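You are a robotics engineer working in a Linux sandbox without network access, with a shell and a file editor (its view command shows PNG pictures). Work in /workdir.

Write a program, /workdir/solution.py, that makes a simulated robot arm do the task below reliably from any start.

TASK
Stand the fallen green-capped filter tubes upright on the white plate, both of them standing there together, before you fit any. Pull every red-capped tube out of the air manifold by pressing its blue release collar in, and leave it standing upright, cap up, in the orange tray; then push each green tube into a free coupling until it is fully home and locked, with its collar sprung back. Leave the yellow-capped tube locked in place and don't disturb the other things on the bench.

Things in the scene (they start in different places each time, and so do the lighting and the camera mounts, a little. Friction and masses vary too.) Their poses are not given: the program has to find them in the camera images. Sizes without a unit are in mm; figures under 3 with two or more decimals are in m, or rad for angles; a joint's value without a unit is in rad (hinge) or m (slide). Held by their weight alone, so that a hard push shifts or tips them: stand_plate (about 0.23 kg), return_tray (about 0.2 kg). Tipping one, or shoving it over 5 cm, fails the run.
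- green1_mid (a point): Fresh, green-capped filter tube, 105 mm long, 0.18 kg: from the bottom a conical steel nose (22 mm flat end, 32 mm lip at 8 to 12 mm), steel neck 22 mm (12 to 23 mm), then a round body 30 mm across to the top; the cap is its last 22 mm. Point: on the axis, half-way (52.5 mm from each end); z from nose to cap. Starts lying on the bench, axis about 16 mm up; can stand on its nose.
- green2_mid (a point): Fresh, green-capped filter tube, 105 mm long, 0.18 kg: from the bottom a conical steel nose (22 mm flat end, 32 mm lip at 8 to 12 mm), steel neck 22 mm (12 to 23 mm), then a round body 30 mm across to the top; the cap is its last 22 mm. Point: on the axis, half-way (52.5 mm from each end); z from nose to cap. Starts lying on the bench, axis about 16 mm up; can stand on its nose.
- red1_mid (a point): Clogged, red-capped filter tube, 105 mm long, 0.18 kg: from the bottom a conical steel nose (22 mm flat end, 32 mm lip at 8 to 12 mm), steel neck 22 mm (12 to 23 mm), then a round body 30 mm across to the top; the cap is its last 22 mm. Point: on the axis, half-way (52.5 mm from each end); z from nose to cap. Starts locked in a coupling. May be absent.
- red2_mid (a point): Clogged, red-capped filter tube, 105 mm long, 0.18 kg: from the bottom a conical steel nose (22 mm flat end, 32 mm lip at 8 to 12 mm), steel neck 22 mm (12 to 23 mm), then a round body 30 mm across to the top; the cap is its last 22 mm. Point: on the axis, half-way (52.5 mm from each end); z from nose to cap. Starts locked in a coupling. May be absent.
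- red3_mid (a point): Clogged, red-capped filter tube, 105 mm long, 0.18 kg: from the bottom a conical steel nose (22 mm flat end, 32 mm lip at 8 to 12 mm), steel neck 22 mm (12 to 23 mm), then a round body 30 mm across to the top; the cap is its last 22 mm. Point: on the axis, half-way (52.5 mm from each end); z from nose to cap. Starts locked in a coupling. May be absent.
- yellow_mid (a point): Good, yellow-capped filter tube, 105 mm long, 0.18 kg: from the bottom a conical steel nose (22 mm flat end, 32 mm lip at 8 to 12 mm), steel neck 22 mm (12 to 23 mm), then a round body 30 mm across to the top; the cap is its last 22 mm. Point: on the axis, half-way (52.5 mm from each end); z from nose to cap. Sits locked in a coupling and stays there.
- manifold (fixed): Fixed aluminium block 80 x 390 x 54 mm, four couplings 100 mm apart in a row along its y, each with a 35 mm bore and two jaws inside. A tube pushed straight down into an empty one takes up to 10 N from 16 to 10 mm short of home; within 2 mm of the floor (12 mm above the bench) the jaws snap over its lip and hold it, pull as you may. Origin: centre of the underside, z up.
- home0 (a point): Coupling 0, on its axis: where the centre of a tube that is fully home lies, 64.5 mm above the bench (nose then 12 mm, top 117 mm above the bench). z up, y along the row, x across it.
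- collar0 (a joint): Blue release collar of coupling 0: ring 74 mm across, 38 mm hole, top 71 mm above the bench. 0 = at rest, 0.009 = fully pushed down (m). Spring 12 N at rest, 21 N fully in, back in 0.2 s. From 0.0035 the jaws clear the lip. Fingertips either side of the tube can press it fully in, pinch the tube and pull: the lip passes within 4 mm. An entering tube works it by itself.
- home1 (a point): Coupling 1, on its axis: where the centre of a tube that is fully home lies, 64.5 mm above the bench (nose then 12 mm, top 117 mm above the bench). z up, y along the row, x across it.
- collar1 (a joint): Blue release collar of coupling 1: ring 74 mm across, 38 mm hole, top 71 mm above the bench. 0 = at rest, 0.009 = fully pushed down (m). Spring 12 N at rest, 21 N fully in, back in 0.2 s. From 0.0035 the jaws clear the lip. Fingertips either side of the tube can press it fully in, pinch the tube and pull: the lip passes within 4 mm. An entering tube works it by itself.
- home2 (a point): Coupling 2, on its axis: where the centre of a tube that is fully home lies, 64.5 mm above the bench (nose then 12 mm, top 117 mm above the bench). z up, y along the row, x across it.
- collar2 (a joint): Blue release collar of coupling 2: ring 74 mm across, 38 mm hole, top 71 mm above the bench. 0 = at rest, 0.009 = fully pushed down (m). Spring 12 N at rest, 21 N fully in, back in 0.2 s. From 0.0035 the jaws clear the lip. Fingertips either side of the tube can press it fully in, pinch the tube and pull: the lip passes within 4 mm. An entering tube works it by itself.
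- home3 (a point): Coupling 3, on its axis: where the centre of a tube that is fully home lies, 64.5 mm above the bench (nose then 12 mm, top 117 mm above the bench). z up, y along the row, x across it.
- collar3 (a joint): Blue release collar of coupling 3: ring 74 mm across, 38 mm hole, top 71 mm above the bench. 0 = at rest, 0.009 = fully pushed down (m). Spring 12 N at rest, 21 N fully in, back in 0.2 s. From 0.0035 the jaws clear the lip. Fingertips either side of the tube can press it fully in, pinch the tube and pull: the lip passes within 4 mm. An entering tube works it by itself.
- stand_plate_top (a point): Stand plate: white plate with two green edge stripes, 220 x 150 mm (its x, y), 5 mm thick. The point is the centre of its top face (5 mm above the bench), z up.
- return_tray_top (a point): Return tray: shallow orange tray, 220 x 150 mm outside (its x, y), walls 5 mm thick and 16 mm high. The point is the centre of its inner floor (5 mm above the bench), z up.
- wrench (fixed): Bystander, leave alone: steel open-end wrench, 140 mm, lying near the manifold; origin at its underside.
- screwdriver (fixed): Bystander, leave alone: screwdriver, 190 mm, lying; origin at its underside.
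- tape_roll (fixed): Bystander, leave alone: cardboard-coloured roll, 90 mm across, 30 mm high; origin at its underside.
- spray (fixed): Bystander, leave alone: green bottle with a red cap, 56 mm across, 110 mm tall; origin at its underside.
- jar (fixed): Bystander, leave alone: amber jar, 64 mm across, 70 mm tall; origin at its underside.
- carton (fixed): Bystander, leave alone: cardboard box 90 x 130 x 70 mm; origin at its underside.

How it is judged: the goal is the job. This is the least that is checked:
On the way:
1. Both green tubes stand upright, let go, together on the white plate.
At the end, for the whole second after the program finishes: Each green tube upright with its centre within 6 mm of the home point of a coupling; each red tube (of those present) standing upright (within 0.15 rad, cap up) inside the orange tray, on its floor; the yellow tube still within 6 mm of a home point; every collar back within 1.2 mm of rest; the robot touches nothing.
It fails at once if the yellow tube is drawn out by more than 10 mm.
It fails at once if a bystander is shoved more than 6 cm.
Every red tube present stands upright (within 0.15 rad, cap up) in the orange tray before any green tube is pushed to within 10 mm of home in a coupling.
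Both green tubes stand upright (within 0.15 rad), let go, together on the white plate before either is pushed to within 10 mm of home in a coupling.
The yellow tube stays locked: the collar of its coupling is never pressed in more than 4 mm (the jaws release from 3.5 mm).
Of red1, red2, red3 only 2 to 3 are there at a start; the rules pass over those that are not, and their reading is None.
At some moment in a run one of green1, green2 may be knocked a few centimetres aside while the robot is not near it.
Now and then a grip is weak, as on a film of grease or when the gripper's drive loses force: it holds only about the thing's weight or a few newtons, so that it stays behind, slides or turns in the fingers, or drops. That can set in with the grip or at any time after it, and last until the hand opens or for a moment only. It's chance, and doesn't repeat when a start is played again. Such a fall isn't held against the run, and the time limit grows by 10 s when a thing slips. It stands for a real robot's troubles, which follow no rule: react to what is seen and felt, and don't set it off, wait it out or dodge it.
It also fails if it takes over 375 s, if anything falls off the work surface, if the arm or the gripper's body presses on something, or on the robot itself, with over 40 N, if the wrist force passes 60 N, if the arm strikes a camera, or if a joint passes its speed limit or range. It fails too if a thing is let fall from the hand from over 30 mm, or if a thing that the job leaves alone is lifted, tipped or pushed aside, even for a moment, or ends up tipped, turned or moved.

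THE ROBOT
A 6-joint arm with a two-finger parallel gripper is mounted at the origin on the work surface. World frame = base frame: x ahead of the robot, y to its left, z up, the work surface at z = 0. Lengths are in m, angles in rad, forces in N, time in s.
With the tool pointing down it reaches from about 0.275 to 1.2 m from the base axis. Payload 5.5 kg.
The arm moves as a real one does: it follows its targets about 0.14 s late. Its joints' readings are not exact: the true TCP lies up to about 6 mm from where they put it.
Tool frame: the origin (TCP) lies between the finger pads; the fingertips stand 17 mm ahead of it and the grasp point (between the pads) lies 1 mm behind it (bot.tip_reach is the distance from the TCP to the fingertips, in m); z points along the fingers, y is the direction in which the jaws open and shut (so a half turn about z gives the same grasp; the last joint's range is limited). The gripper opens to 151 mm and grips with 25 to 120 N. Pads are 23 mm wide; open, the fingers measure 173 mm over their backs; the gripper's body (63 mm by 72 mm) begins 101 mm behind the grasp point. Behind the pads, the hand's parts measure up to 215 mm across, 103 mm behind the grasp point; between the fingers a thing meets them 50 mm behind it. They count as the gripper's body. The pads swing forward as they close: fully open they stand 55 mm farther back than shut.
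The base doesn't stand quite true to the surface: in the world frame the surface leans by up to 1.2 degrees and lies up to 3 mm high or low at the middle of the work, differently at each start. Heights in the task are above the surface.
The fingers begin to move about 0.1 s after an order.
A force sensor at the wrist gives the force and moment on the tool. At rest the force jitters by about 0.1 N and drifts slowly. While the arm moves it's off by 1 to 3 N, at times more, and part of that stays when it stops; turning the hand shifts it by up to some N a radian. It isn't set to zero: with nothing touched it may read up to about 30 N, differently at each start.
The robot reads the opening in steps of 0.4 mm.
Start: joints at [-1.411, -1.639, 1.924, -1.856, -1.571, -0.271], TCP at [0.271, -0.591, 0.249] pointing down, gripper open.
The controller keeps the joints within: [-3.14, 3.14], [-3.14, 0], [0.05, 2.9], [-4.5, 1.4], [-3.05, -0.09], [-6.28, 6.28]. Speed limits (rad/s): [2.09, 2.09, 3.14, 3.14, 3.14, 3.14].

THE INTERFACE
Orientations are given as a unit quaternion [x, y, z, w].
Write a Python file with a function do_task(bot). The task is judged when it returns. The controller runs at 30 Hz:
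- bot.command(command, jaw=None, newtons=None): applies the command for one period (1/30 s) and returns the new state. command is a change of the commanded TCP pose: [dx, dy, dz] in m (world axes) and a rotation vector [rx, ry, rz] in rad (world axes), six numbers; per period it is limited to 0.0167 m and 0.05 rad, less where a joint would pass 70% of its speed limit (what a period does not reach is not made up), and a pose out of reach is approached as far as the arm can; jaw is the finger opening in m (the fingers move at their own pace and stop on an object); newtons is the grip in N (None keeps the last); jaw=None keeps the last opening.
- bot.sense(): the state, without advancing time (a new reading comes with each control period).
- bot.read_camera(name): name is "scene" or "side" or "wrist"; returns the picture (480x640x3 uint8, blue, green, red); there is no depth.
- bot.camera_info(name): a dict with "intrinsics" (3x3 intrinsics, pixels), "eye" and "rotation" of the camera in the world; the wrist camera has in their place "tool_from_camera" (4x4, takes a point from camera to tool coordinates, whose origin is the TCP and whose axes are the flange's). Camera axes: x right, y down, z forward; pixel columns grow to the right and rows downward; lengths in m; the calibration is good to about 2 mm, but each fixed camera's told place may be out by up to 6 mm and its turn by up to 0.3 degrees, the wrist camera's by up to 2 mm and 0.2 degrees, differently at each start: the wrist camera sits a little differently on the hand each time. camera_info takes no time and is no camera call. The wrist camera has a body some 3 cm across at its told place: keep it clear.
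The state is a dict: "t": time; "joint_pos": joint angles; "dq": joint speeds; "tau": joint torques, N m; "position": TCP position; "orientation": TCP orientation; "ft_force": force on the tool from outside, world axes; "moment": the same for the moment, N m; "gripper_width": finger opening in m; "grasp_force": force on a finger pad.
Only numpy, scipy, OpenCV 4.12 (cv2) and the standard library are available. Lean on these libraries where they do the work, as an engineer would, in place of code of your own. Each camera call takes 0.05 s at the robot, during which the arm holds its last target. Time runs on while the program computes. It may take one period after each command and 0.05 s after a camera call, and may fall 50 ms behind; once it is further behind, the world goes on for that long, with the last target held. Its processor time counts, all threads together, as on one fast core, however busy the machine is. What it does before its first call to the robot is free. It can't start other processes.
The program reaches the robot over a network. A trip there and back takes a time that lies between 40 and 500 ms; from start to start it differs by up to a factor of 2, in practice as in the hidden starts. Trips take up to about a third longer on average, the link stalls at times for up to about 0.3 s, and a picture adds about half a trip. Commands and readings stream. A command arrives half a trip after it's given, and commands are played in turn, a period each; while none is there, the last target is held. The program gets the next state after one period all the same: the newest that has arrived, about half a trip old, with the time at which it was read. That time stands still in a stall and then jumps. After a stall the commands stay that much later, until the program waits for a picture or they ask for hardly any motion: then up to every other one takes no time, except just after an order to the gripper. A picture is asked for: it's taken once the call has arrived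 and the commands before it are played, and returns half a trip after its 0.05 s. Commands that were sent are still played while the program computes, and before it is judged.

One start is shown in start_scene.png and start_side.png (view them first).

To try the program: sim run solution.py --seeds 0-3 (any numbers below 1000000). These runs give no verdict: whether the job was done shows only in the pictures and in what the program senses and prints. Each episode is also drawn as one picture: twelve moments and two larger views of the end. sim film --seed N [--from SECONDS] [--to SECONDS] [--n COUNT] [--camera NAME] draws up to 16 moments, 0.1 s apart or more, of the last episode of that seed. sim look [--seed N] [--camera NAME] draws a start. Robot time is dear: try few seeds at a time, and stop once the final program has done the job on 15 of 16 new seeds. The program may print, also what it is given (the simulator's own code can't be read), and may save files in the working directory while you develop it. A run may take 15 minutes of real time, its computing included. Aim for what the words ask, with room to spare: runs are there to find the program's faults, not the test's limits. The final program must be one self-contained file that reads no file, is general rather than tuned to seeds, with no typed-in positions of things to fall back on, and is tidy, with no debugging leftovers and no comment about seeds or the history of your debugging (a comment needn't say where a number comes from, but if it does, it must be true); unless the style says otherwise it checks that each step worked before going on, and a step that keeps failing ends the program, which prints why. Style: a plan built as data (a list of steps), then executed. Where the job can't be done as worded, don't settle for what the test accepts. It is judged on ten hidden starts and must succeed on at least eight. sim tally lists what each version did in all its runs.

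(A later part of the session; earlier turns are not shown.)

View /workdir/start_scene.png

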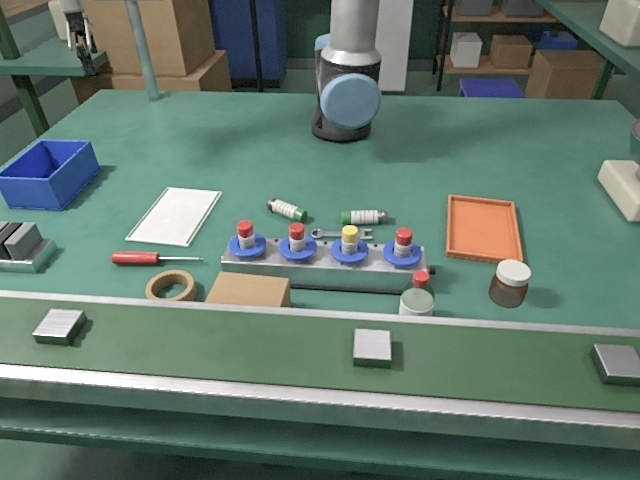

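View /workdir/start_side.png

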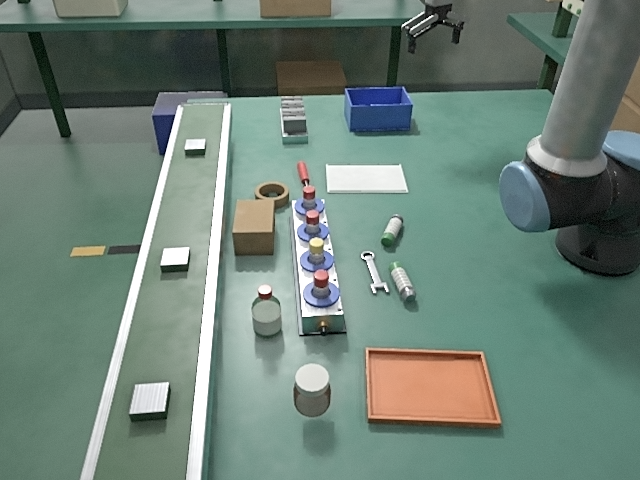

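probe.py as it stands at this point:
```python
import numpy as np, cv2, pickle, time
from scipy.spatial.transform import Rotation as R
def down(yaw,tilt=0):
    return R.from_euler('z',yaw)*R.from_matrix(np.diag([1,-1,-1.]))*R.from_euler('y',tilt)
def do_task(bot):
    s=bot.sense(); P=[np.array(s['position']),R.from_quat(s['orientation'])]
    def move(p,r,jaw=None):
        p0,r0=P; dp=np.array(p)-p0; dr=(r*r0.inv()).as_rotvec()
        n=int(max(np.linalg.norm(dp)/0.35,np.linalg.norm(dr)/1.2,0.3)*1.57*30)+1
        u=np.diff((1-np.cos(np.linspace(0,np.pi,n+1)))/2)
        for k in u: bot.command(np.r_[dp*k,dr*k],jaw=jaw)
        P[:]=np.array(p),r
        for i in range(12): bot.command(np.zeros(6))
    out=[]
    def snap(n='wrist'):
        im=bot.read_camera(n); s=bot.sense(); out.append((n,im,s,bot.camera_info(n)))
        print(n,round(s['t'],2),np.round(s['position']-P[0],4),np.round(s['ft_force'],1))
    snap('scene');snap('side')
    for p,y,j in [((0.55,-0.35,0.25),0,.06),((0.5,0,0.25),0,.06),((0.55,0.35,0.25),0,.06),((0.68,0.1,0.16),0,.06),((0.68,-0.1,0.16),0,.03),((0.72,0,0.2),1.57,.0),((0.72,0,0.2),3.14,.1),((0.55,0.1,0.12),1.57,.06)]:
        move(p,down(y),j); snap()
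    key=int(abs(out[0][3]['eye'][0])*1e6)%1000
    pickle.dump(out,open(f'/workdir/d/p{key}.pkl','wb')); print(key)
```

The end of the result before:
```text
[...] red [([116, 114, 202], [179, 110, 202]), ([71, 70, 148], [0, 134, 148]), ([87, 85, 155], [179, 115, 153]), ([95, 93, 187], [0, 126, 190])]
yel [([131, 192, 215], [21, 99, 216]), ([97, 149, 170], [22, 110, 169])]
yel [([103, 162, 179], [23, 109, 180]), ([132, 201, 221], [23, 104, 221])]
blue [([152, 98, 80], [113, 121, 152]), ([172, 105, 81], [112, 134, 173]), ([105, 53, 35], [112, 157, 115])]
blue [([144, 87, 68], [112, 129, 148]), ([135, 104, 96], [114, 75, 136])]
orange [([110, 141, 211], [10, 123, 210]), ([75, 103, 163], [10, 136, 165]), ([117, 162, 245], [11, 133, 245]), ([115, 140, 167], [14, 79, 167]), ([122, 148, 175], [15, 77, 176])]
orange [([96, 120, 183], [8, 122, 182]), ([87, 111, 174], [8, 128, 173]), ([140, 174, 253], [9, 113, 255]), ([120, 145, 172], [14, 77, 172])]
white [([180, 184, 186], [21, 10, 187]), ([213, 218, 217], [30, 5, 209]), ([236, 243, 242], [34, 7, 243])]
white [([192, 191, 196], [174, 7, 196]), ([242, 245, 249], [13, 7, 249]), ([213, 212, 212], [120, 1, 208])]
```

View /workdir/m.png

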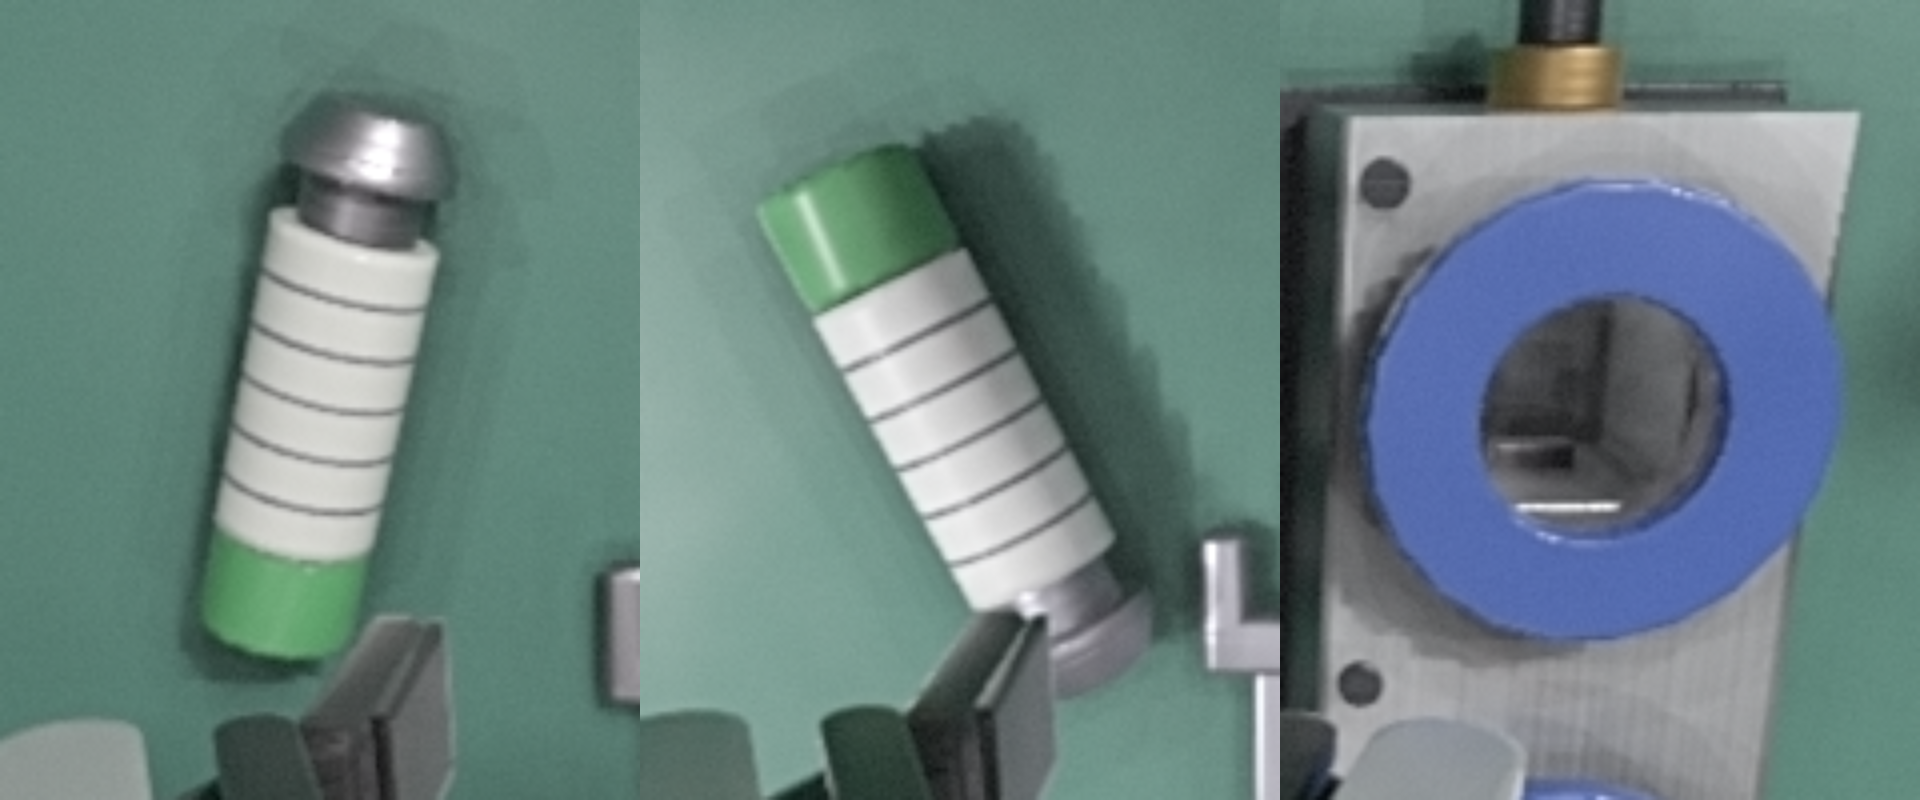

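```bash
cd /workdir; cat > v0.py <<'E'
import numpy as np, cv2, pickle, time, sys
from scipy.spatial.transform import Rotation as R
from scipy.optimize import least_squares
np.set_printoptions(precision=4,suppress=True,linewidth=150)
def samp(img,px):
    p=px.reshape(-1,1,2).astype(np.float32) if px.ndim<3 else px.reshape(px.shape[0],-1,2).astype(np.float32)
    return cv2.remap(img,p,None,cv2.INTER_LINEAR).reshape(px.shape[:-1])
for key in (170,821):
    o=pickle.load(open(f'd/p{key}.pkl','rb'))
    def cam(v,c):
        n,im,s,info=v;T=np.array(info['tool_from_camera']);Rt=R.from_quat(s['orientation']).as_matrix()
        return Rt@T[:3,:3]@R.from_rotvec(c[:3]).as_matrix(), s['position']+Rt@(T[:3,3]+c[3:6])
    def proj(v,c,P):
        Rc,e=cam(v,c);q=(P-e)@Rc;K=np.array(v[3]['intrinsics']);x=q[...,:2]/q[...,2:]
        x=x*(1+c[7]*(x**2).sum(-1,keepdims=True))
        return x*K[0,0]*(1+c[6])+K[:2,2]
    # init from view 8
    v=o[8];im=v[1].astype(np.float32);m=((im[...,0]-im[...,1])>30).astype(np.uint8)
    n,l,st,ce=cv2.connectedComponentsWithStats(m);pts=[]
    for i in range(1,n):
        if st[i,4]>1500:
            ys,xs=np.nonzero(l==i);(x,y),r=cv2.minEnclosingCircle(np.c_[xs,ys].astype(np.float32))
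            Rc,e=cam(v,np.zeros(8));d=Rc@np.linalg.solve(v[3]['intrinsics'],[x,y,1]);pts.append(e+d*(0.071-e[2])/d[2])
    pts=np.array(sorted(pts,key=lambda p:p[1]));print(pts)
    d=pts[-1]-pts[0];x=np.r_[pts.mean(0),0,0,np.arctan2(-d[0],d[1]),np.zeros(8),0.037]
    ph=np.linspace(0,2*np.pi,48,endpoint=False);N=np.tile(np.c_[np.cos(ph),np.sin(ph),0*ph],(4,1));C=np.repeat([[0,y,0] for y in(-.15,-.05,.05,.15)],48,0)
    def model(x,g=0): return R.from_rotvec(x[3:6]).apply(C+N*(x[14]+g))+x[:3]
    for rng in (8,4,2.5):
        obs=[]
        for v in o[2:]:
            im=v[1].astype(np.float32);f=im[...,0]-im[...,1]
            P=model(x);p=proj(v,x[6:],P);nn=proj(v,x[6:],model(x,.001))-p;nn/=np.linalg.norm(nn,axis=1)[:,None]
            t=np.arange(-rng-1,rng+1.01,.25);pr=samp(f,p[:,None]+t[None,:,None]*nn[:,None]);g=pr[:,:-8]-pr[:,8:];k=g.argmax(1)
            w=np.clip(g-0.6*g.max(1,keepdims=True),0,None)*(abs(np.arange(g.shape[1])-k[:,None])<8);tt=(w*t[4:-4]).sum(1)/(w.sum(1)+1e-9)
            e=cam(v,x[6:])[1];far=((e-P)*R.from_rotvec(x[3:6]).apply(N)).sum(1)<0.01
            ok=(g.max(1)>15)&far&(p[:,0]>10)&(p[:,0]<630)&(p[:,1]>10)&(p[:,1]<235)
            obs.append((v,ok,(p+tt[:,None]*nn)[ok],nn[ok]))
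        def res(x):
            P=model(x);return np.concatenate([((proj(v,x[6:],P[ok])-q)*nn).sum(1) for v,ok,q,nn in obs]+[x[6:9]/.002,x[9:12]/.0012,x[12:14]/.01])
        r=least_squares(res,x,loss='soft_l1',f_scale=.3,x_scale='jac');x=r.x
    print(x[:6],'\ncam',x[6:]*1000)
    P=model(x)
    for v,ok,q,nn in obs:
        if ok.sum()>8:
            e=((proj(v,x[6:],P[ok])-q)*nn).sum(1);sh=np.linalg.lstsq(nn,e,rcond=None)[0];print(ok.sum(),np.median(abs(e)).round(2),sh)
E
python3 v0.py
```

```text
[[ 0.6539 -0.1672  0.071 ]
 [ 0.6526 -0.0667  0.071 ]
 [ 0.6516  0.0328  0.071 ]
 [ 0.6496  0.1325  0.071 ]]
[ 0.653  -0.0186  0.0794  0.0011 -0.0012  0.0157] 
cam [ -2.5599  -0.3471  -4.4546  -0.7227  -0.6762  -0.     -18.7911  -5.5874  36.3936]
19 0.65 [-1.3171  0.0035]
35 0.34 [-0.3689 -0.2078]
28 0.23 [0.1179 0.1621]
11 0.15 [-0.1999  0.0808]
42 0.28 [0.3325 0.2066]
124 0.2 [ 0.0044 -0.0711]
20 0.19 [-0.096  -0.0494]
[[ 0.6597 -0.1521  0.071 ]
 [ 0.6703 -0.0506  0.071 ]
 [ 0.6812  0.0495  0.071 ]
 [ 0.6919  0.1498  0.071 ]]
[ 0.6764 -0.0015  0.079  -0.0083  0.0025 -0.105 ] 
cam [ -0.5791  -2.5915  -3.2772  -0.705   -0.0252   0.     -11.7003  -4.4547  36.4124]
14 0.56 [-0.8912  0.1995]
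15 0.48 [-0.7788  0.0345]
10 0.3 [0.2272 0.1578]
37 0.25 [0.2998 0.    ]
21 0.33 [-0.5042  0.1902]
46 0.14 [-0.006   0.1162]
114 0.18 [ 0.0703 -0.0216]
22 0.13 [-0.0756  0.0161]
```

```bash
cd /workdir; python3 -c "
import pickle,numpy as np
np.set_printoptions(precision=4,suppress=True)
for k in (170,821):
    o=pickle.load(open(f'd/p{k}.pkl','rb'))
    for v in o[:3]: print(v[0],v[3]['intrinsics'][[0,0,1],[0,2,2]],v[3].get('tool_from_camera',np.eye(4))[:3].ravel())
"; sed 's#x\[12:14\]/.01#x[12:14]/np.array([1e-5,.01])#' v0.py > v1.py; python3 v1.py | grep -v '^ \[\|^\[\['; sed 's#x\[12:14\]/.01#x[12:14]/np.array([1e-5,1e-5])#' v0.py > v1.py; python3 v1.py| grep -v '^ \[\|^\[\['
```

```text
scene [459.8977 319.8328 236.8926] [1. 0. 0. 0. 0. 1. 0. 0. 0. 0. 1. 0.]
side [533.7252 323.7672 239.0188] [1. 0. 0. 0. 0. 1. 0. 0. 0. 0. 1. 0.]
wrist [413.2359 316.0539 240.7265] [ 0.0006 -0.9464 -0.323   0.0868  1.      0.0006 -0.      0.0181  0.0002
 -0.323   0.9464 -0.2065]
scene [459.8977 319.8328 236.8926] [1. 0. 0. 0. 0. 1. 0. 0. 0. 0. 1. 0.]
side [533.7252 323.7672 239.0188] [1. 0. 0. 0. 0. 1. 0. 0. 0. 0. 1. 0.]
wrist [413.2359 316.0539 240.7265] [ 0.0006 -0.9464 -0.323   0.0868  1.      0.0006 -0.      0.0181  0.0002
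 -0.323   0.9464 -0.2065]
[ 0.653  -0.0187  0.0737  0.0033 -0.0071  0.0152] 
cam [ 0.1189  0.7842 -4.0512  0.1953 -1.1276 -0.0001 -0.     -9.0867 36.4458]
20 0.61 [-1.2461  0.1521]
39 0.28 [-0.4676 -0.2032]
28 0.21 [0.2275 0.0996]
10 0.1 [-0.059  -0.1415]
42 0.32 [0.3822 0.1947]
126 0.22 [ 0.0534 -0.0872]
20 0.2 [-0.2617 -0.0335]
[ 0.6764 -0.0015  0.0754 -0.0067 -0.0074 -0.1055] 
cam [ 0.8121 -2.4225 -2.8551 -0.0066 -0.0928  0.0001 -0.     -4.2809 36.4319]
14 0.6 [-0.9951  0.1791]
16 0.51 [-0.8696 -0.0393]
10 0.23 [ 0.4068 -0.1174]
37 0.28 [ 0.2998 -0.062 ]
20 0.32 [-0.5027  0.2197]
45 0.13 [0.0095 0.1215]
114 0.2 [ 0.1282 -0.0128]
22 0.21 [-0.3119  0.0251]
[ 0.6529 -0.0187  0.0726  0.004  -0.0141  0.0157] 
cam [ 3.1251  2.5688 -3.8611 -0.5156 -1.7912 -0.0001 -0.     -0.0001 36.4487]
20 0.8 [-1.8069 -0.0617]
40 0.36 [-0.5672 -0.0488]
27 0.28 [0.4599 0.1397]
9 0.13 [-0.0952 -0.0815]
42 0.42 [0.4592 0.2738]
127 0.18 [ 0.0639 -0.0978]
21 0.3 [-0.4884 -0.2176]
[ 0.6764 -0.0015  0.0749 -0.0071 -0.01   -0.1055] 
cam [ 0.8879 -2.557  -2.8276  0.0989 -0.0447  0.0001 -0.     -0.     36.4559]
14 0.64 [-1.4659  0.0522]
16 0.52 [-0.8318 -0.011 ]
10 0.24 [ 0.5776 -0.1911]
37 0.28 [0.3129 0.0355]
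20 0.4 [-0.5246  0.1971]
45 0.16 [0.0514 0.1795]
114 0.17 [ 0.0994 -0.0347]
22 0.17 [-0.3141 -0.0385]
```

```bash
cd /workdir; cat > a_head.py <<'E'
"""Swap the clogged filter tubes of an air manifold for fresh ones.

The fixed cameras give a rough layout, and the wrist camera refines it together with the lean of
the bench and its own mounting. A plan (a list of steps) is then built and executed. Each step
looks at its tube afresh, acts, and checks the outcome by sight or by force; a step that fails is
tried again from whatever state the tube is then found in.

All planning is in the bench frame (z = 0 on the surface); units are m, rad, N and s.
A hand pose is [x, y, z, swing_x, swing_y, yaw]: the hand points down, is turned by yaw, and is
then swung about a horizontal rotation vector.
"""
from dataclasses import dataclass

import cv2
import numpy as np
from scipy.optimize import least_squares
from scipy.spatial.transform import Rotation

# Tube, measured along its axis from the nose.
TUBE_LENGTH, TUBE_RADIUS, LIP_RADIUS = 0.105, 0.015, 0.016
BODY_START, CAP_START = 0.023, 0.083
RINGS = np.array([0.033, 0.043, 0.053, 0.063, 0.073])

# Manifold, plate and tray.
COUPLING_OFFSETS = np.array([-0.15, -0.05, 0.05, 0.15])
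COLLAR_TOP, COLLAR_RADIUS, COLLAR_TRAVEL = 0.071, 0.037, 0.009
HOME_NOSE = 0.012
SITE_HALF = np.array([0.110, 0.075])
SITE_FLOOR, TRAY_RIM, TRAY_WALL = 0.005, 0.016, 0.005

# Hand and arm.
PERIOD = 1 / 30
TIP_REACH, PAD_HALF, FINGER_THICKNESS, FINGER_LINK = 0.017, 0.0115, 0.011, 0.080
JAW_WIDE, JAW_CLEAR = 0.150, 0.050
WRIST_SETBACK, WRIST_MIN_RADIUS, YAW_LIMIT = 0.382, 0.36, 4.3
CLEAR_VIEW_ROWS = 236

UP = np.array([0.0, 0.0, 1.0])


class StepFailed(Exception):
    """A step did not do what it should; the message says what was seen or felt."""


# ---------------------------------------------------------------------------- geometry

def unit(v):
    return v / np.linalg.norm(v, axis=-1, keepdims=True)


def heading(angle):
    return np.stack([np.cos(angle), np.sin(angle), np.zeros_like(angle)], axis=-1)


def bearing(v):
    return np.arctan2(v[1], v[0])


def wrap(angle):
    return (angle + np.pi) % (2 * np.pi) - np.pi


def at_height(point, z):
    return np.array([point[0], point[1], z])


def frame(rotation, origin):
    matrix = np.eye(4)
    matrix[:3, :3], matrix[:3, 3] = rotation.as_matrix(), origin
    return matrix


def transform(matrix, points):
    return points @ matrix[:3, :3].T + matrix[:3, 3]


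def flat_frame(place):
    """Frame of something that stands on the bench at [x, y, yaw]."""
    return frame(Rotation.from_rotvec(place[2] * UP), at_height(place, 0.0))


def hand_pose(point, yaw, swing=(0.0, 0.0)):
    return np.array([*point, swing[0], swing[1], yaw])


def hand_frame(pose):
    turn = Rotation.from_rotvec([pose[3], pose[4], 0]) * Rotation.from_euler("xz", [np.pi, pose[5]])
    return frame(turn, pose[:3])


def pose_of(matrix):
    axis = np.cross(-UP, matrix[:3, 2])
    swing = axis / np.sinc(np.arccos(np.clip(-matrix[2, 2], -1, 1)) / np.pi)
    return hand_pose(matrix[:3, 3], bearing(Rotation.from_rotvec(-swing).apply(matrix[:3, 0])), swing)


def shifted(pose, offset):
    return pose + np.r_[offset, 0, 0, 0]


def tip_reach(opening):
    """How far the fingertips stand ahead of the TCP; they swing back as the jaws open."""
    return TIP_REACH - FINGER_LINK + np.sqrt(FINGER_LINK ** 2 - (opening / 2) ** 2)


E
cat > b_vision.py <<'E'
# ---------------------------------------------------------------------------- pictures

@dataclass
class Calibration:
    """Where the bench is in the robot's frame, and where the wrist camera is on the hand."""
    bench: np.ndarray
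    mount: np.ndarray


@dataclass
class View:
    """A picture, and the robot-frame pose of what carried the camera (or of a fixed camera)."""
    image: np.ndarray
    intrinsics: np.ndarray
    carrier: np.ndarray
    on_wrist: bool

    def camera(self, calibration):
        pose = np.linalg.inv(calibration.bench) @ self.carrier
        return Camera(self.intrinsics, pose @ calibration.mount if self.on_wrist else pose)


@dataclass
class Camera:
    intrinsics: np.ndarray
    pose: np.ndarray

    @property
    def eye(self):
        return self.pose[:3, 3]

    def project(self, points):
        pixels = (points - self.eye) @ (self.pose[:3, :3] @ self.intrinsics.T)
        return pixels[..., :2] / pixels[..., 2:]

    def point_at_height(self, pixel, z):
        ray = self.pose[:3, :3] @ np.linalg.solve(self.intrinsics, [*pixel, 1.0])
        return self.eye + ray * (z - self.eye[2]) / ray[2]


HSV_RANGES = {
    "green": [((52, 55, 45), (72, 255, 255))],
    "red": [((0, 70, 50), (4, 255, 255)), ((172, 70, 50), (180, 255, 255))],
    "yellow": [((18, 70, 70), (32, 255, 255))],
    "blue": [((104, 60, 45), (124, 255, 255))],
    "orange": [((5, 85, 80), (17, 255, 255))],
    "white": [((0, 0, 110), (180, 26, 255))],
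}


def colour_mask(image, colour):
    hsv = cv2.cvtColor(cv2.GaussianBlur(image, (3, 3), 0), cv2.COLOR_BGR2HSV)
    return sum(cv2.inRange(hsv, low, high) / np.float32(255) for low, high in HSV_RANGES[colour])


def sample(image, pixels):
    """Bilinear values at an array of pixels with at least two leading dimensions."""
    grid = pixels.reshape(len(pixels), -1, 2).astype(np.float32)
    return cv2.remap(image, grid, None, cv2.INTER_LINEAR).reshape(pixels.shape[:-1])


# ---------------------------------------------------------------------------- manifold, plate, tray

class Rectangle:
    """Outline of the plate or the tray, in its own frame."""
    reach = 0.16

    def __init__(self, colour, height, contrast):
        self.colour, self.height, self.contrast = colour, height, np.float32(contrast)
        along = np.linspace(-0.85, 0.85, 14)
        sides = [np.array(n) for n in ((1, 0), (0, 1), (-1, 0), (0, -1))]
        edge = np.array([(n + t * n[::-1]) * SITE_HALF for n in sides for t in along])
        self.points = np.c_[edge, np.full(len(edge), height)]
        self.normals = np.c_[np.repeat(sides, len(along), axis=0), np.zeros(len(edge))]

    @staticmethod
    def outside(xy):
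        return (np.abs(xy) - SITE_HALF).max(axis=-1)


class Collars:
    """Outline of the four collars, in the manifold's frame (x along the row)."""
    reach, colour, height, contrast = 0.22, "blue", COLLAR_TOP, np.float32([1, -1, 0])

    def __init__(self):
        self.normals = np.tile(heading(np.linspace(0, 2 * np.pi, 36, endpoint=False)), (4, 1))
        centres = np.repeat([[x, 0, COLLAR_TOP] for x in COUPLING_OFFSETS], 36, axis=0)
        self.points = centres + COLLAR_RADIUS * self.normals

    @staticmethod
    def outside(xy):
        return np.hypot(xy[..., :1] - COUPLING_OFFSETS, xy[..., 1:]).min(axis=-1) - COLLAR_RADIUS


SHAPES = {
    "manifold": Collars(),
    "plate": Rectangle("white", SITE_FLOOR, [0, 0, 1]),
    "tray": Rectangle("orange", TRAY_RIM, [0, -1, 1]),
}


def match_shape(shape, views, calibration, centre, half_size, cell, yaws):
    """Best [x, y, yaw] of a shape in a top-down map of its colour around a centre."""
    def grid(half):
        xs, ys = (cell * np.arange(-round(h / cell), round(h / cell) + 1) for h in half)
        return np.stack(np.meshgrid(xs, ys, indexing="ij"), axis=-1)

    cells = grid(np.add(half_size, shape.reach)) + centre
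    points = np.dstack([cells, np.full(cells.shape[:2], shape.height)])
    top_down = sum(sample(colour_mask(v.image, shape.colour), v.camera(calibration).project(points))
                   for v in views) / len(views)
    patch, matches = grid([shape.reach] * 2), []
    for yaw in yaws:
        outside = shape.outside(patch @ flat_frame([0, 0, yaw])[:2, :2])
        inner, border = outside < 0, (outside >= 0) & (outside < 0.02)
        template = np.float32(inner / inner.sum() - border / border.sum())
        _, score, _, (col, row) = cv2.minMaxLoc(cv2.matchTemplate(top_down, template, cv2.TM_CCORR))
        matches.append((score, *cells[row + len(patch) // 2, col + len(patch) // 2], yaw))
    score, *place = max(matches)
    if score < 0.25:
        raise StepFailed(f"nothing {shape.colour} has the expected shape")
    return np.array(place)


def find_edges(shape, place, view, camera, span):
    """Where the shape's top outline really runs in a picture: (indices, pixels, pixel normals)."""
    placed = flat_frame(place)
    points, normals = transform(placed, shape.points), shape.normals @ placed[:3, :3].T
    pixels = camera.project(points)
    along = unit(camera.project(points + 0.001 * np.cross(UP, normals)) - pixels)
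    outward = along[:, ::-1] * [-1, 1]
    offsets = np.arange(-span - 1, span + 1.1, 0.25)
    profiles = sample(np.float32(view.image) @ shape.contrast,
                      pixels[:, None] + offsets[:, None] * outward[:, None])
    drop = profiles[:, :-8] - profiles[:, 8:]
    strength = drop.max(axis=1)
    near_peak = np.abs(np.arange(drop.shape[1]) - drop.argmax(axis=1)[:, None]) < 8
    weights = np.clip(drop - 0.6 * strength[:, None], 0, None) * near_peak + 1e-9
    found = pixels + outward * (weights @ offsets[4:-4] / weights.sum(axis=1))[:, None]
    wall_hidden = ((camera.eye - points) * normals).sum(axis=1) < 0.015
    in_view = ((pixels > 8) & (pixels < [632, CLEAR_VIEW_ROWS + 30])).all(axis=1)
    good = np.flatnonzero((strength > 14) & wall_hidden & in_view)
    return good, found[good], outward[good]


def adjust_layout(sightings, told_mount):
    """Fit the bench plane, the camera mount and the shapes' places to outlines in wrist pictures.

    A sighting is (shape name, view, rough place in that view).
    """
    names = list(SHAPES)
    spread = np.array([0.005, 0.015, 0.015, 0.0025, 0.0025, 0.0025, 0.0012, 0.0012, 0.0005])
    rough = {name: place for name, _, place in sightings}
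    middle = at_height(np.mean(list(rough.values()), axis=0), 0.0)

    def unpack(x):
        lean = Rotation.from_rotvec([x[1], x[2], 0])
        bench = frame(lean, middle + x[0] * UP - lean.apply(middle))
        mount = told_mount @ frame(Rotation.from_rotvec(x[3:6]), [x[6], x[7], 0])
        return Calibration(bench, mount), dict(zip(names, x[9:].reshape(-1, 3)))

    def misfit(x, edges):
        calibration, places = unpack(x)
        errors = []
        for (name, view, _), (index, pixels, outward) in zip(sightings, edges):
            outline = SHAPES[name].points[index] + x[8] * SHAPES[name].normals[index]
            drawn = view.camera(calibration).project(transform(flat_frame(places[name]), outline))
            errors.append(((drawn - pixels) * outward).sum(axis=1))
        return np.concatenate(errors + [x[:9] / spread])

    x = np.concatenate([np.zeros(9)] + [rough[name] for name in names])
    for round_, span in enumerate((7, 5, 3, 2)):
        calibration, places = unpack(x)
        edges = [find_edges(SHAPES[name], places[name] if round_ else place, view,
                            view.camera(calibration), span) for name, view, place in sightings]
        fit = least_squares(misfit, x, args=(edges,), loss="soft_l1", f_scale=0.4, x_scale=0.002, max_nfev=12)
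        x = fit.x
    if min(len(index) for index, _, _ in edges) < 16 or np.median(np.abs(fit.fun)) > 0.8:
        raise StepFailed("the outlines of manifold, plate and tray do not fit the pictures")
    return unpack(x)


E
cat > t1.py <<'E'
import pickle,time
np.set_printoptions(precision=4,suppress=True,linewidth=150)
def mk(v):
    n,im,s,info=v
    if n=='wrist': return View(im,info['intrinsics'],frame(Rotation.from_quat(s['orientation']),s['position']),True)
    return View(im,info['intrinsics'],frame(Rotation.from_quat(info['rotation']),info['eye']),False)
for key in (170,821):
    o=pickle.load(open(f'd/p{key}.pkl','rb'));V=[mk(v) for v in o]
    cal=Calibration(np.eye(4),o[2][3]['tool_from_camera']);t=time.process_time()
    pl={n:match_shape(s,V[:2],cal,[0.6,0],[0.35,0.6],0.005,np.radians(np.arange(0,180,5))) for n,s in SHAPES.items()}
    print(pl,time.process_time()-t)
    S=[]
    for n,i in (('manifold',8),('manifold',5),('plate',2 if pl['plate'][1]<0 else 4),('tray',2 if pl['tray'][1]<0 else 4)):
        p=match_shape(SHAPES[n],[V[i]],cal,pl[n][:2],[.03,.03],.002,pl[n][2]+np.radians(np.arange(-6,6.1,1)));S.append((n,V[i],p));print(n,p)
    print(time.process_time()-t)
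    c,p=adjust_layout(S,cal.mount);print(p,c.bench,c.mount-cal.mount,time.process_time()-t)
E
cat a_head.py b_vision.py t1.py > t.py; python3 t.py
```

```text
{'manifold': array([ 0.655 , -0.015 ,  1.5708]), 'plate': array([0.48  , 0.37  , 0.0873]), 'tray': array([ 0.505 , -0.345 ,  2.9671])} 0.147101951
manifold [ 0.653  -0.017   1.5882]
manifold [ 0.653  -0.019   1.5882]
plate [0.48   0.366  0.0873]
tray [ 0.503  -0.361   2.9496]
0.41638897500000005
Traceback (most recent call last):
  File "/workdir/t.py", line 303, in <module>
    c,p=adjust_layout(S,cal.mount);print(p,c.bench,c.mount-cal.mount,time.process_time()-t)
        ~~~~~~~~~~~~~^^^^^^^^^^^^^
  File "/workdir/t.py", line 284, in adjust_layout
    raise StepFailed("the outlines of manifold, plate and tray do not fit the pictures")
StepFailed: the outlines of manifold, plate and tray do not fit the pictures
```

```bash
cd /workdir; cat a_head.py b_vision.py t1.py | sed 's/^        x = fit.x/        x = fit.x; print(x[:9]*1000,[len(e[0]) for e in edges],np.median(abs(fit.fun)),fit.nfev)/' > t.py; python3 t.py
```

```text
{'manifold': array([ 0.655 , -0.015 ,  1.5708]), 'plate': array([0.48  , 0.37  , 0.0873]), 'tray': array([ 0.505 , -0.345 ,  2.9671])} 0.13567109399999988
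manifold [ 0.653  -0.017   1.5882]
manifold [ 0.653  -0.019   1.5882]
plate [0.48   0.366  0.0873]
tray [ 0.503  -0.361   2.9496]
0.39906243500000005
[ 1.742  -1.8029  1.2428  1.2598 -1.3196  0.7023 -0.3875 -0.3373 -0.4612] [99, 19, 18, 20] 0.20551196711089215 12
[ 1.914  -0.9477  2.1741  1.1132 -0.5852 -0.0893 -0.5955 -0.2556 -0.5057] [99, 17, 17, 20] 0.17739816602691827 12
[ 1.3759 -1.4837 -2.8872  0.852  -0.9843 -0.1803 -0.4669 -0.3474 -0.5136] [98, 18, 0, 0] 0.16635051761598746 12
[ 1.3366 -1.5227 -2.8326  0.856  -0.9509 -0.2009 -0.4768 -0.3467 -0.4314] [99, 18, 0, 0] 0.11659325591718053 12
Traceback (most recent call last):
  File "/workdir/t.py", line 303, in <module>
    c,p=adjust_layout(S,cal.mount);print(p,c.bench,c.mount-cal.mount,time.process_time()-t)
        ~~~~~~~~~~~~~^^^^^^^^^^^^^
  File "/workdir/t.py", line 284, in adjust_layout
    raise StepFailed("the outlines of manifold, plate and tray do not fit the pictures")
StepFailed: the outlines of manifold, plate and tray do not fit the pictures
```

```bash
cd /workdir; cat > t2.py <<'E'
    ims=[]
    for n,v,p in S[2:]:
        cam=v.camera(cal);im=cv2.resize(v.image,None,fx=2,fy=2)
        for q in cam.project(transform(flat_frame(p),SHAPES[n].points)): cv2.circle(im,tuple(np.int32(q*2+.5)),2,(255,0,0),-1)
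        for q in find_edges(SHAPES[n],p,v,cam,7)[1]: cv2.circle(im,tuple(np.int32(q*2+.5)),2,(0,0,255),-1)
        ims.append(im[150:750,350:900])
    cv2.imwrite('m.png',np.hstack(ims));break
E
head -n -1 t1.py | cat a_head.py b_vision.py - t2.py > t.py; python3 t.py
```

View /workdir/m.png

```text
{'manifold': array([ 0.655 , -0.015 ,  1.5708]), 'plate': array([0.48  , 0.37  , 0.0873]), 'tray': array([ 0.505 , -0.345 ,  2.9671])} 0.14065381900000007
manifold [ 0.653  -0.017   1.5882]
manifold [ 0.653  -0.019   1.5882]
plate [0.48   0.366  0.0873]
tray [ 0.503  -0.361   2.9496]
0.40781584299999996
```

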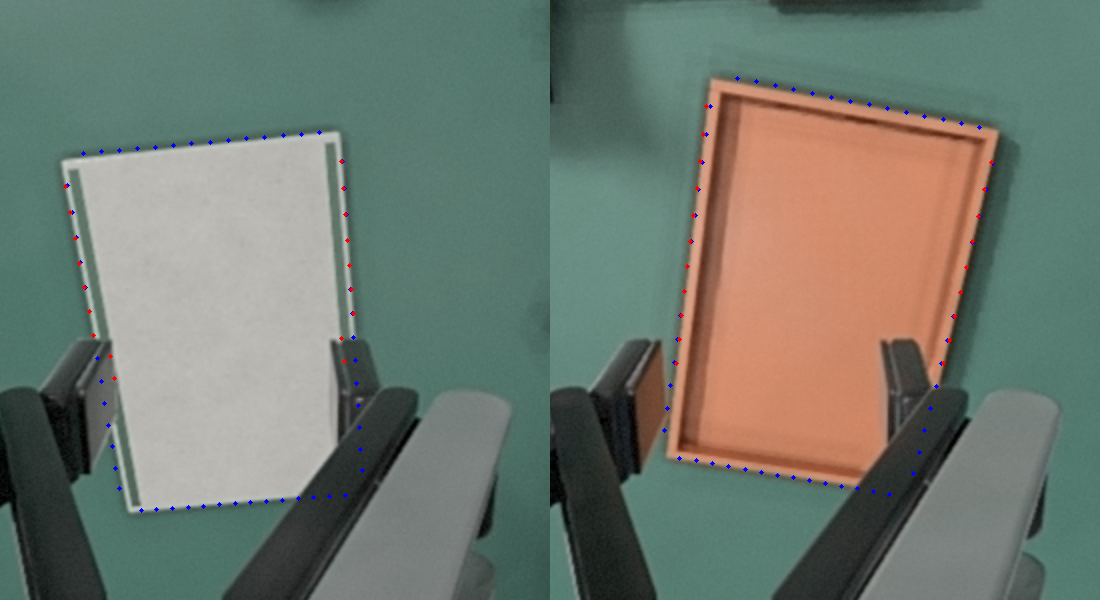

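```bash
cd /workdir; cat > c_tubes.py <<'E'
# ---------------------------------------------------------------------------- tubes in pictures

@dataclass
class TubePose:
    mid: np.ndarray
    axis: np.ndarray
    score: float = 0.0

    def at(self, from_nose):
        return self.mid + (from_nose - TUBE_LENGTH / 2) * self.axis

    def moved(self, matrix):
        return TubePose(transform(matrix, self.mid), matrix[:3, :3] @ self.axis, self.score)

    @property
    def tilt(self):
        return np.arccos(np.clip(self.axis[2], -1, 1))


def standing_at(point, nose_height):
    return TubePose(at_height(point, nose_height + TUBE_LENGTH / 2), UP)


def freedom(shifts=(), turns=()):
    """The ways a fit may vary a tube: typical changes of its mid-point and of its axis."""
    return np.array([[*s, 0, 0, 0] for s in shifts] + [[0, 0, 0, *t] for t in turns], dtype=float)


class TubeSight:
    """Finds tubes of one cap colour in a picture, by their cap, white body and dark rings."""

    def __init__(self, image, camera, colour):
        self.camera = camera
        kernel = np.ones((5, 5), np.uint8)
        self.cap_mask = cv2.morphologyEx(colour_mask(image, colour), cv2.MORPH_CLOSE, kernel)
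        self.cap = cv2.GaussianBlur(self.cap_mask, (0, 0), 1.0)
        grey = np.float32(cv2.cvtColor(image, cv2.COLOR_BGR2GRAY)) + 1
        lines = 1 - grey / cv2.morphologyEx(grey, cv2.MORPH_CLOSE, kernel)
        self.lines = cv2.GaussianBlur(np.clip(lines / 0.25, 0, 1), (0, 0), 0.8)
        self.white = cv2.GaussianBlur(cv2.morphologyEx(colour_mask(image, "white"), cv2.MORPH_CLOSE, kernel),
                                      (0, 0), 1.5)
        self.random = np.random.default_rng(0)

    def evidence(self, mids, axes):
        """For each pose, how well cap outline, rings and body agree with the picture (0 to 1 each)."""
        to_eye = self.camera.eye - mids
        along = (to_eye * axes).sum(axis=1, keepdims=True)
        radial = to_eye - along * axes
        distance = np.linalg.norm(radial, axis=1, keepdims=True)
        basis = np.stack([axes, radial / distance, np.cross(axes, radial / distance)], axis=1)
        limb = np.arccos(np.minimum(TUBE_RADIUS / distance, 1))

        def wall(from_nose, angle, radius=TUBE_RADIUS):
            local = np.broadcast_arrays(from_nose - TUBE_LENGTH / 2, radius * np.cos(angle), radius * np.sin(angle))
            return self.camera.project(mids[:, None] + np.stack(local, axis=-1) @ basis)

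        arc, sides = np.linspace(-0.9, 0.9, 9), np.tile([-1, 1], 3)
        top_arc = np.where(along > TUBE_LENGTH / 2, np.pi + (np.pi - limb) * arc, limb * arc)
        outline = np.hstack([wall(TUBE_LENGTH, top_arc), wall(CAP_START, limb * arc),
                             wall(np.repeat([0.088, 0.094, 0.100], 2), limb * sides)])
        spokes = outline - outline.mean(axis=1, keepdims=True)
        cap = sum(sample(self.cap, outline - step) - sample(self.cap, outline + step)
                  for step in (1.5 * unit(spokes), 0.35 * spokes)).mean(axis=1) / 2

        heights, angles = np.repeat(RINGS, 5), limb * np.tile(np.linspace(-0.6, 0.6, 5), len(RINGS))
        between = wall(heights + 0.005, angles)
        rings = (sample(self.lines, wall(heights, angles)) - sample(self.lines, between)).mean(axis=1)

        heights = np.repeat([0.028, 0.048, 0.068], 2)
        flanks = (sample(self.white, wall(heights, limb * sides, TUBE_RADIUS - 0.002))
                  - sample(self.white, wall(heights, limb * sides, TUBE_RADIUS + 0.002)))
        body = (sample(self.white, between).mean(axis=1) + flanks.mean(axis=1)) / 2
        return np.stack([cap, rings, body], axis=1)

    def score(self, mids, axes):
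        return self.evidence(mids, axes) @ [1.0, 1.0, 0.4]

    def fit(self, guess, ways, population=160, rounds=9):
        """Cross-entropy search for the pose that agrees best with the picture."""
        start = np.r_[guess.mid, guess.axis]
        best, spread = np.zeros(len(ways)), np.eye(len(ways))
        for _ in range(rounds):
            trials = np.vstack([best, self.random.multivariate_normal(best, spread, population)])
            poses = start + trials @ ways
            scores = self.score(poses[:, :3], unit(poses[:, 3:]))
            elite = trials[np.argsort(-scores)[:population // 8]]
            spread = 0.8 * (elite - best).T @ (elite - best) / len(elite) + 0.1 * spread
            best = elite[0]
        pose = poses[scores.argmax()]
        return TubePose(pose[:3], unit(pose[3:]), scores.max())

    def cap_pixels(self):
        """Centres of the blobs of cap colour that are about the size of a cap."""
        _, _, stats, centres = cv2.connectedComponentsWithStats(np.uint8(self.cap_mask))
        full = (2 * TUBE_RADIUS * self.camera.intrinsics[0, 0] / self.camera.eye[2]) ** 2
        return [c for c, area in zip(centres[1:], stats[1:, cv2.CC_STAT_AREA]) if 0.25 < area / full < 4]

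    def fit_standing(self, guess):
        return self.fit(guess, freedom(0.003 * np.eye(3)[:2]))

    def fit_lying(self, cap_centre):
        axes = heading(np.radians(np.arange(0, 360, 6)))
        mids = cap_centre - (CAP_START + TUBE_LENGTH) / 2 * axes + TUBE_LENGTH / 2 * axes
        k = self.score(mids, axes).argmax()
        sideways = np.cross(UP, axes[k])
        return self.fit(TubePose(mids[k], axes[k]), freedom(0.003 * np.eye(3)[:2], [0.08 * sideways]))

    def fit_freely(self, guess):
        ray = unit(guess.at(TUBE_LENGTH) - self.camera.eye)
        across = unit(np.cross(guess.axis, ray))
        pivots = [0.15 * across, 0.25 * np.cross(guess.axis, across)]
        ways = freedom([*0.002 * np.eye(3), 0.012 * ray], pivots)
        ways[-2:, :3] = -0.04 * ways[-2:, 3:]
        return self.fit(guess, ways, population=320, rounds=14)


E
cat > t3.py <<'E'
    if 1:
      for i in range(2,10):
        cam=V[i].camera(cal)
        for col in ('green','red'):
            t=time.process_time();ts=TubeSight(V[i].image,cam,col)
            for px in ts.cap_pixels():
                l=ts.fit_lying(cam.point_at_height(px,.018));s=ts.fit_standing(standing_at(cam.point_at_height(px,.109),.012))
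                b=max(l,s,key=lambda p:p.score);f=ts.fit_freely(b)
                print(i,col,px.round(),'L' if b is l else 'S',b.mid,b.axis,ts.evidence(b.mid[None],b.axis[None])[0].round(2),round(l.score,2),round(s.score,2),round(f.score,2),(f.mid-b.mid)*1000,f.axis[2].round(2),round(time.process_time()-t,2))
E
head -n -1 t1.py | cat a_head.py b_vision.py c_tubes.py - t3.py | sed 's/linewidth=150/linewidth=250/;s/precision=4/precision=3/' > t.py; python3 t.py
```

```text
{'manifold': array([ 0.655, -0.015,  1.571]), 'plate': array([0.48 , 0.37 , 0.087]), 'tray': array([ 0.505, -0.345,  2.967])} 0.14829911500000004
manifold [ 0.653 -0.017  1.588]
manifold [ 0.653 -0.019  1.588]
plate [0.48  0.366 0.087]
tray [ 0.503 -0.361  2.95 ]
0.4066407799999999
2 green [ 37. 260.] L [ 0.468 -0.09   0.018] [-0.11   0.994  0.   ] [0.31 0.42 0.75] 1.03 0.36 1.49 [-16.031  20.434 -44.44 ] 0.14 0.08
2 red [324.  58.] L [ 0.717 -0.38   0.018] [-0.999 -0.045  0.   ] [ 0.59 -0.01  0.  ] 0.58 0.34 0.66 [-3.718 -2.332 49.195] -0.11 0.07
3 green [223. 213.] L [0.48  0.123 0.018] [-0.279 -0.96   0.   ] [0.8  0.57 0.87] 1.72 0.37 1.76 [-0.893  2.077 -4.58 ] -0.06 0.08
3 green [349. 219.] L [ 0.467 -0.095  0.018] [-0.119  0.993  0.   ] [0.83 0.57 0.87] 1.74 0.41 1.74 [0.368 0.202 1.693] -0.01 0.14
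3 red [252.  13.] L [0.625 0.059 0.018] [ 0.92  -0.392  0.   ] [0.62 0.11 0.18] 0.81 0.61 0.91 [ -4.076 -12.167  -0.919] 0.08 0.08
3 red [387.  12.] L [ 0.707 -0.083  0.018] [-0.998 -0.07   0.   ] [0.64 0.   0.  ] 0.64 0.61 0.8 [ 0.38  -3.214  0.622] -0.23 0.14
4 green [537. 259.] L [0.479 0.127 0.018] [-0.278 -0.961  0.   ] [0.66 0.52 0.84] 1.52 0.43 1.6 [-13.266 -18.647 -35.375] 0.1 0.07
5 green [445. 409.] L [ 0.469 -0.092  0.018] [-0.1    0.995  0.   ] [0.75 0.66 0.76] 1.71 0.32 1.81 [-7.178 -4.937 -8.112] -0.05 0.07
5 red [125.  68.] L [0.762 0.201 0.018] [0.706 0.708 0.   ] [0.58 0.13 0.35] 0.85 0.73 0.95 [  2.283 -23.578  44.738] -0.17 0.07
5 red [540. 280.] S [ 0.652 -0.07   0.065] [0. 0. 1.] [0.69 0.2  0.58] 0.65 1.12 1.32 [ -3.325  -5.249 -14.706] 0.99 0.14
5 red [387. 267.] S [0.647 0.029 0.065] [0. 0. 1.] [0.15 0.07 0.62] 0.46 0.47 0.6 [ -28.373  -11.136 -107.791] 0.93 0.2
6 red [596. 212.] L [ 0.632 -0.366  0.018] [0.992 0.127 0.   ] [0.48 0.05 0.  ] 0.53 0.37 0.71 [ 5.23   7.096 20.49 ] -0.21 0.08
6 red [ 95. 280.] S [0.651 0.031 0.065] [0. 0. 1.] [0.66 0.19 0.31] 0.65 0.97 1.09 [ -2.248   5.454 -12.41 ] 0.99 0.15
7 green [ 17. 104.] L [0.483 0.125 0.018] [-0.261 -0.965  0.   ] [0.7  0.69 0.94] 1.76 0.28 1.8 [-3.819  0.485 -6.847] -0.02 0.08
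7 green [ 42. 247.] L [ 0.47  -0.092  0.018] [-0.114  0.993  0.   ] [0.75 0.58 0.9 ] 1.69 0.31 1.78 [-4.393 -3.876 -6.354] -0.06 0.14
7 red [197. 181.] S [0.65  0.03  0.065] [0. 0. 1.] [0.72 0.09 0.55] 0.7 1.04 1.16 [ -5.329  -3.258 -22.916] 1.0 0.08
8 red [336. 127.] S [0.652 0.032 0.065] [0. 0. 1.] [ 0.86 -0.01 -0.03] 0.63 0.84 0.94 [ 1.017  6.43  -9.958] 0.99 0.07
8 red [192. 130.] S [ 0.654 -0.07   0.065] [0. 0. 1.] [0.71 0.01 0.38] 0.75 0.87 1.06 [  3.306  -4.441 -25.042] 1.0 0.14
8 red [526. 293.] L [0.796 0.196 0.018] [0.592 0.806 0.   ] [0.27 0.02 0.61] 0.54 0.51 0.61 [ 0.312  2.784 -3.152] 0.49 0.21
9 green [189. 241.] L [0.481 0.126 0.018] [-0.282 -0.959  0.   ] [0.75 0.72 0.96] 1.86 0.45 1.9 [-1.308 -1.06  -4.717] -0.01 0.07
9 red [453. 368.] S [0.653 0.029 0.065] [0. 0. 1.] [0.69 0.2  0.51] 0.56 1.1 1.23 [  1.637  -3.374 -10.419] 0.99 0.08
9 red [436. 471.] L [ 0.665 -0.111  0.018] [ 0.358 -0.934  0.   ] [0.34 0.17 0.28] 0.63 0.63 0.81 [ 37.149 -79.045 -87.786] 0.44 0.15
{'manifold': array([0.675, 0.005, 1.484]), 'plate': array([ 0.475, -0.365,  0.087]), 'tray': array([0.5  , 0.355, 0.087])} 0.1455069
manifold [ 0.677 -0.001  1.466]
manifold [ 0.677 -0.003  1.466]
plate [ 0.479 -0.363 -0.017]
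tray [ 0.506  0.357 -0.017]
0.41375772600000005
2 green [121. 262.] L [ 0.471 -0.107  0.018] [-0.276 -0.961  0.   ] [0.56 0.65 0.79] 1.53 0.29 1.64 [ -5.109  10.408 -14.498] -0.12 0.08
2 red [338.  61.] L [ 0.712 -0.37   0.018] [-0.999 -0.042  0.   ] [0.59 0.   0.  ] 0.59 0.42 0.62 [ 0.007 -0.208 -2.04 ] 0.06 0.08
3 green [154. 214.] L [0.488 0.117 0.018] [-0.419  0.908  0.   ] [0.65 0.62 0.87] 1.61 0.6 1.63 [ -3.536   5.359 -13.055] 0.11 0.07
3 green [439. 224.] L [ 0.47  -0.11   0.018] [-0.29  -0.957  0.   ] [0.69 0.59 0.87] 1.63 0.44 1.64 [-0.905 -1.094 -2.673] 0.05 0.14
4 green [474. 256.] L [0.486 0.115 0.018] [-0.413  0.911  0.   ] [0.68 0.63 0.85] 1.64 0.31 1.74 [-1.373 -3.594 -4.369] -0.1 0.08
4 red [567.  22.] L [0.71  0.051 0.018] [-0.092  0.996  0.   ] [ 0.74 -0.01  0.41] 0.89 0.82 1.0 [ 0.424  7.4   -3.071] 0.27 0.08
5 green [547. 418.] L [ 0.465 -0.12   0.018] [-0.299 -0.954  0.   ] [0.31 0.5  0.75] 1.11 0.27 1.55 [-19.181  -6.957 -24.631] 0.16 0.08
5 red [147.  50.] L [0.819 0.251 0.018] [-0.4   -0.916  0.   ] [0.72 0.01 0.  ] 0.73 0.55 0.82 [-10.733  -2.8   -26.131] 0.53 0.09
5 red [212. 225.] S [0.687 0.152 0.065] [0. 0. 1.] [0.7  0.07 0.12] 0.69 0.82 0.89 [-10.724   5.145 -20.001] 0.98 0.15
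5 red [371. 240.] L [ 0.631 -0.007  0.018] [0.414 0.91  0.   ] [0.63 0.02 0.43] 0.82 0.71 0.98 [-4.386 15.981 11.469] 0.27 0.22
5 red [524. 256.] L [ 0.611 -0.142  0.018] [0.514 0.858 0.   ] [0.66 0.02 0.4 ] 0.84 0.8 0.99 [17.769 10.905 12.645] 0.25 0.28
6 green [ 40. 409.] L [0.482 0.127 0.018] [-0.427  0.904  0.   ] [0.33 0.42 0.69] 1.02 0.37 1.49 [-38.423  30.079 -50.556] 0.2 0.07
6 red [606. 217.] L [ 0.659 -0.339  0.018] [ 0.267 -0.964  0.   ] [0.59 0.02 0.11] 0.65 0.47 0.76 [-10.884 -45.543 -59.121] 0.04 0.08
6 red [ 60. 238.] S [0.681 0.049 0.065] [0. 0. 1.] [0.67 0.21 0.32] 0.69 1.01 1.07 [ -5.254   6.596 -18.34 ] 0.98 0.15
6 red [211. 254.] L [0.634 0.018 0.018] [ 0.036 -0.999  0.   ] [0.61 0.02 0.36] 0.77 0.57 0.9 [ 1.088 -3.769  1.658] 0.2 0.21
7 green [7. 9.] L [0.488 0.118 0.018] [-0.405  0.914  0.   ] [0.2  0.73 0.77] 1.23 0.12 1.24 [-1.483  0.311 -1.711] 0.03 0.07
7 green [ 54. 339.] L [ 0.467 -0.119  0.018] [-0.291 -0.957  0.   ] [0.31 0.47 0.81] 1.1 0.28 1.54 [-12.955  -3.929 -21.702] 0.13 0.14
7 red [245.   9.] L [0.663 0.121 0.018] [0.365 0.931 0.   ] [0.46 0.09 0.3 ] 0.67 0.44 0.67 [ 0.25  -0.111  0.238] 0.01 0.08
7 red [237. 158.] S [0.684 0.048 0.065] [0. 0. 1.] [0.67 0.03 0.52] 0.75 0.9 0.99 [ -2.333  -1.596 -18.931] 1.0 0.15
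8 red [218. 158.] S [ 0.672 -0.051  0.065] [0. 0. 1.] [0.68 0.05 0.33] 0.78 0.86 1.03 [  0.525  -9.623 -26.81 ] 1.0 0.07
8 red [360. 173.] S [0.682 0.049 0.065] [0. 0. 1.] [0.71 0.05 0.5 ] 0.69 0.96 1.05 [  2.2     2.082 -24.3  ] 1.0 0.14
8 red [499. 187.] S [0.693 0.15  0.065] [0. 0. 1.] [0.66 0.08 0.28] 0.63 0.85 1.12 [  3.661  15.787 -24.448] 0.99 0.21
8 red [516. 308.] L [0.876 0.25  0.018] [-0.848 -0.531  0.   ] [0.84 0.04 0.  ] 0.88 0.56 0.89 [-2.723 -1.595  4.56 ] -0.01 0.27
9 green [595. 112.] L [0.724 0.178 0.018] [ 0.998 -0.068  0.   ] [0.18 0.02 0.41] 0.36 0.22 0.43 [ 14.044   0.225 -23.434] 0.28 0.08
9 green [183. 146.] L [0.489 0.116 0.018] [-0.409  0.913  0.   ] [0.74 0.75 0.95] 1.87 0.32 1.91 [ 0.709 -0.278  2.78 ] -0.06 0.14
9 red [560. 180.] S [0.695 0.147 0.065] [0. 0. 1.] [0.65 0.23 0.05] 0.5 0.9 1.02 [ 16.757  -0.702 -19.205] 0.99 0.08
9 red [508. 346.] S [0.685 0.045 0.065] [0. 0. 1.] [0.67 0.26 0.35] 0.46 1.06 1.16 [  9.777 -14.161 -16.657] 1.0 0.14
9 red [468. 464.] L [ 0.755 -0.152  0.018] [-0.984  0.176  0.   ] [0.69 0.02 0.  ] 0.71 0.64 0.81 [ -7.59   -7.012 -19.994] 0.47 0.21
```

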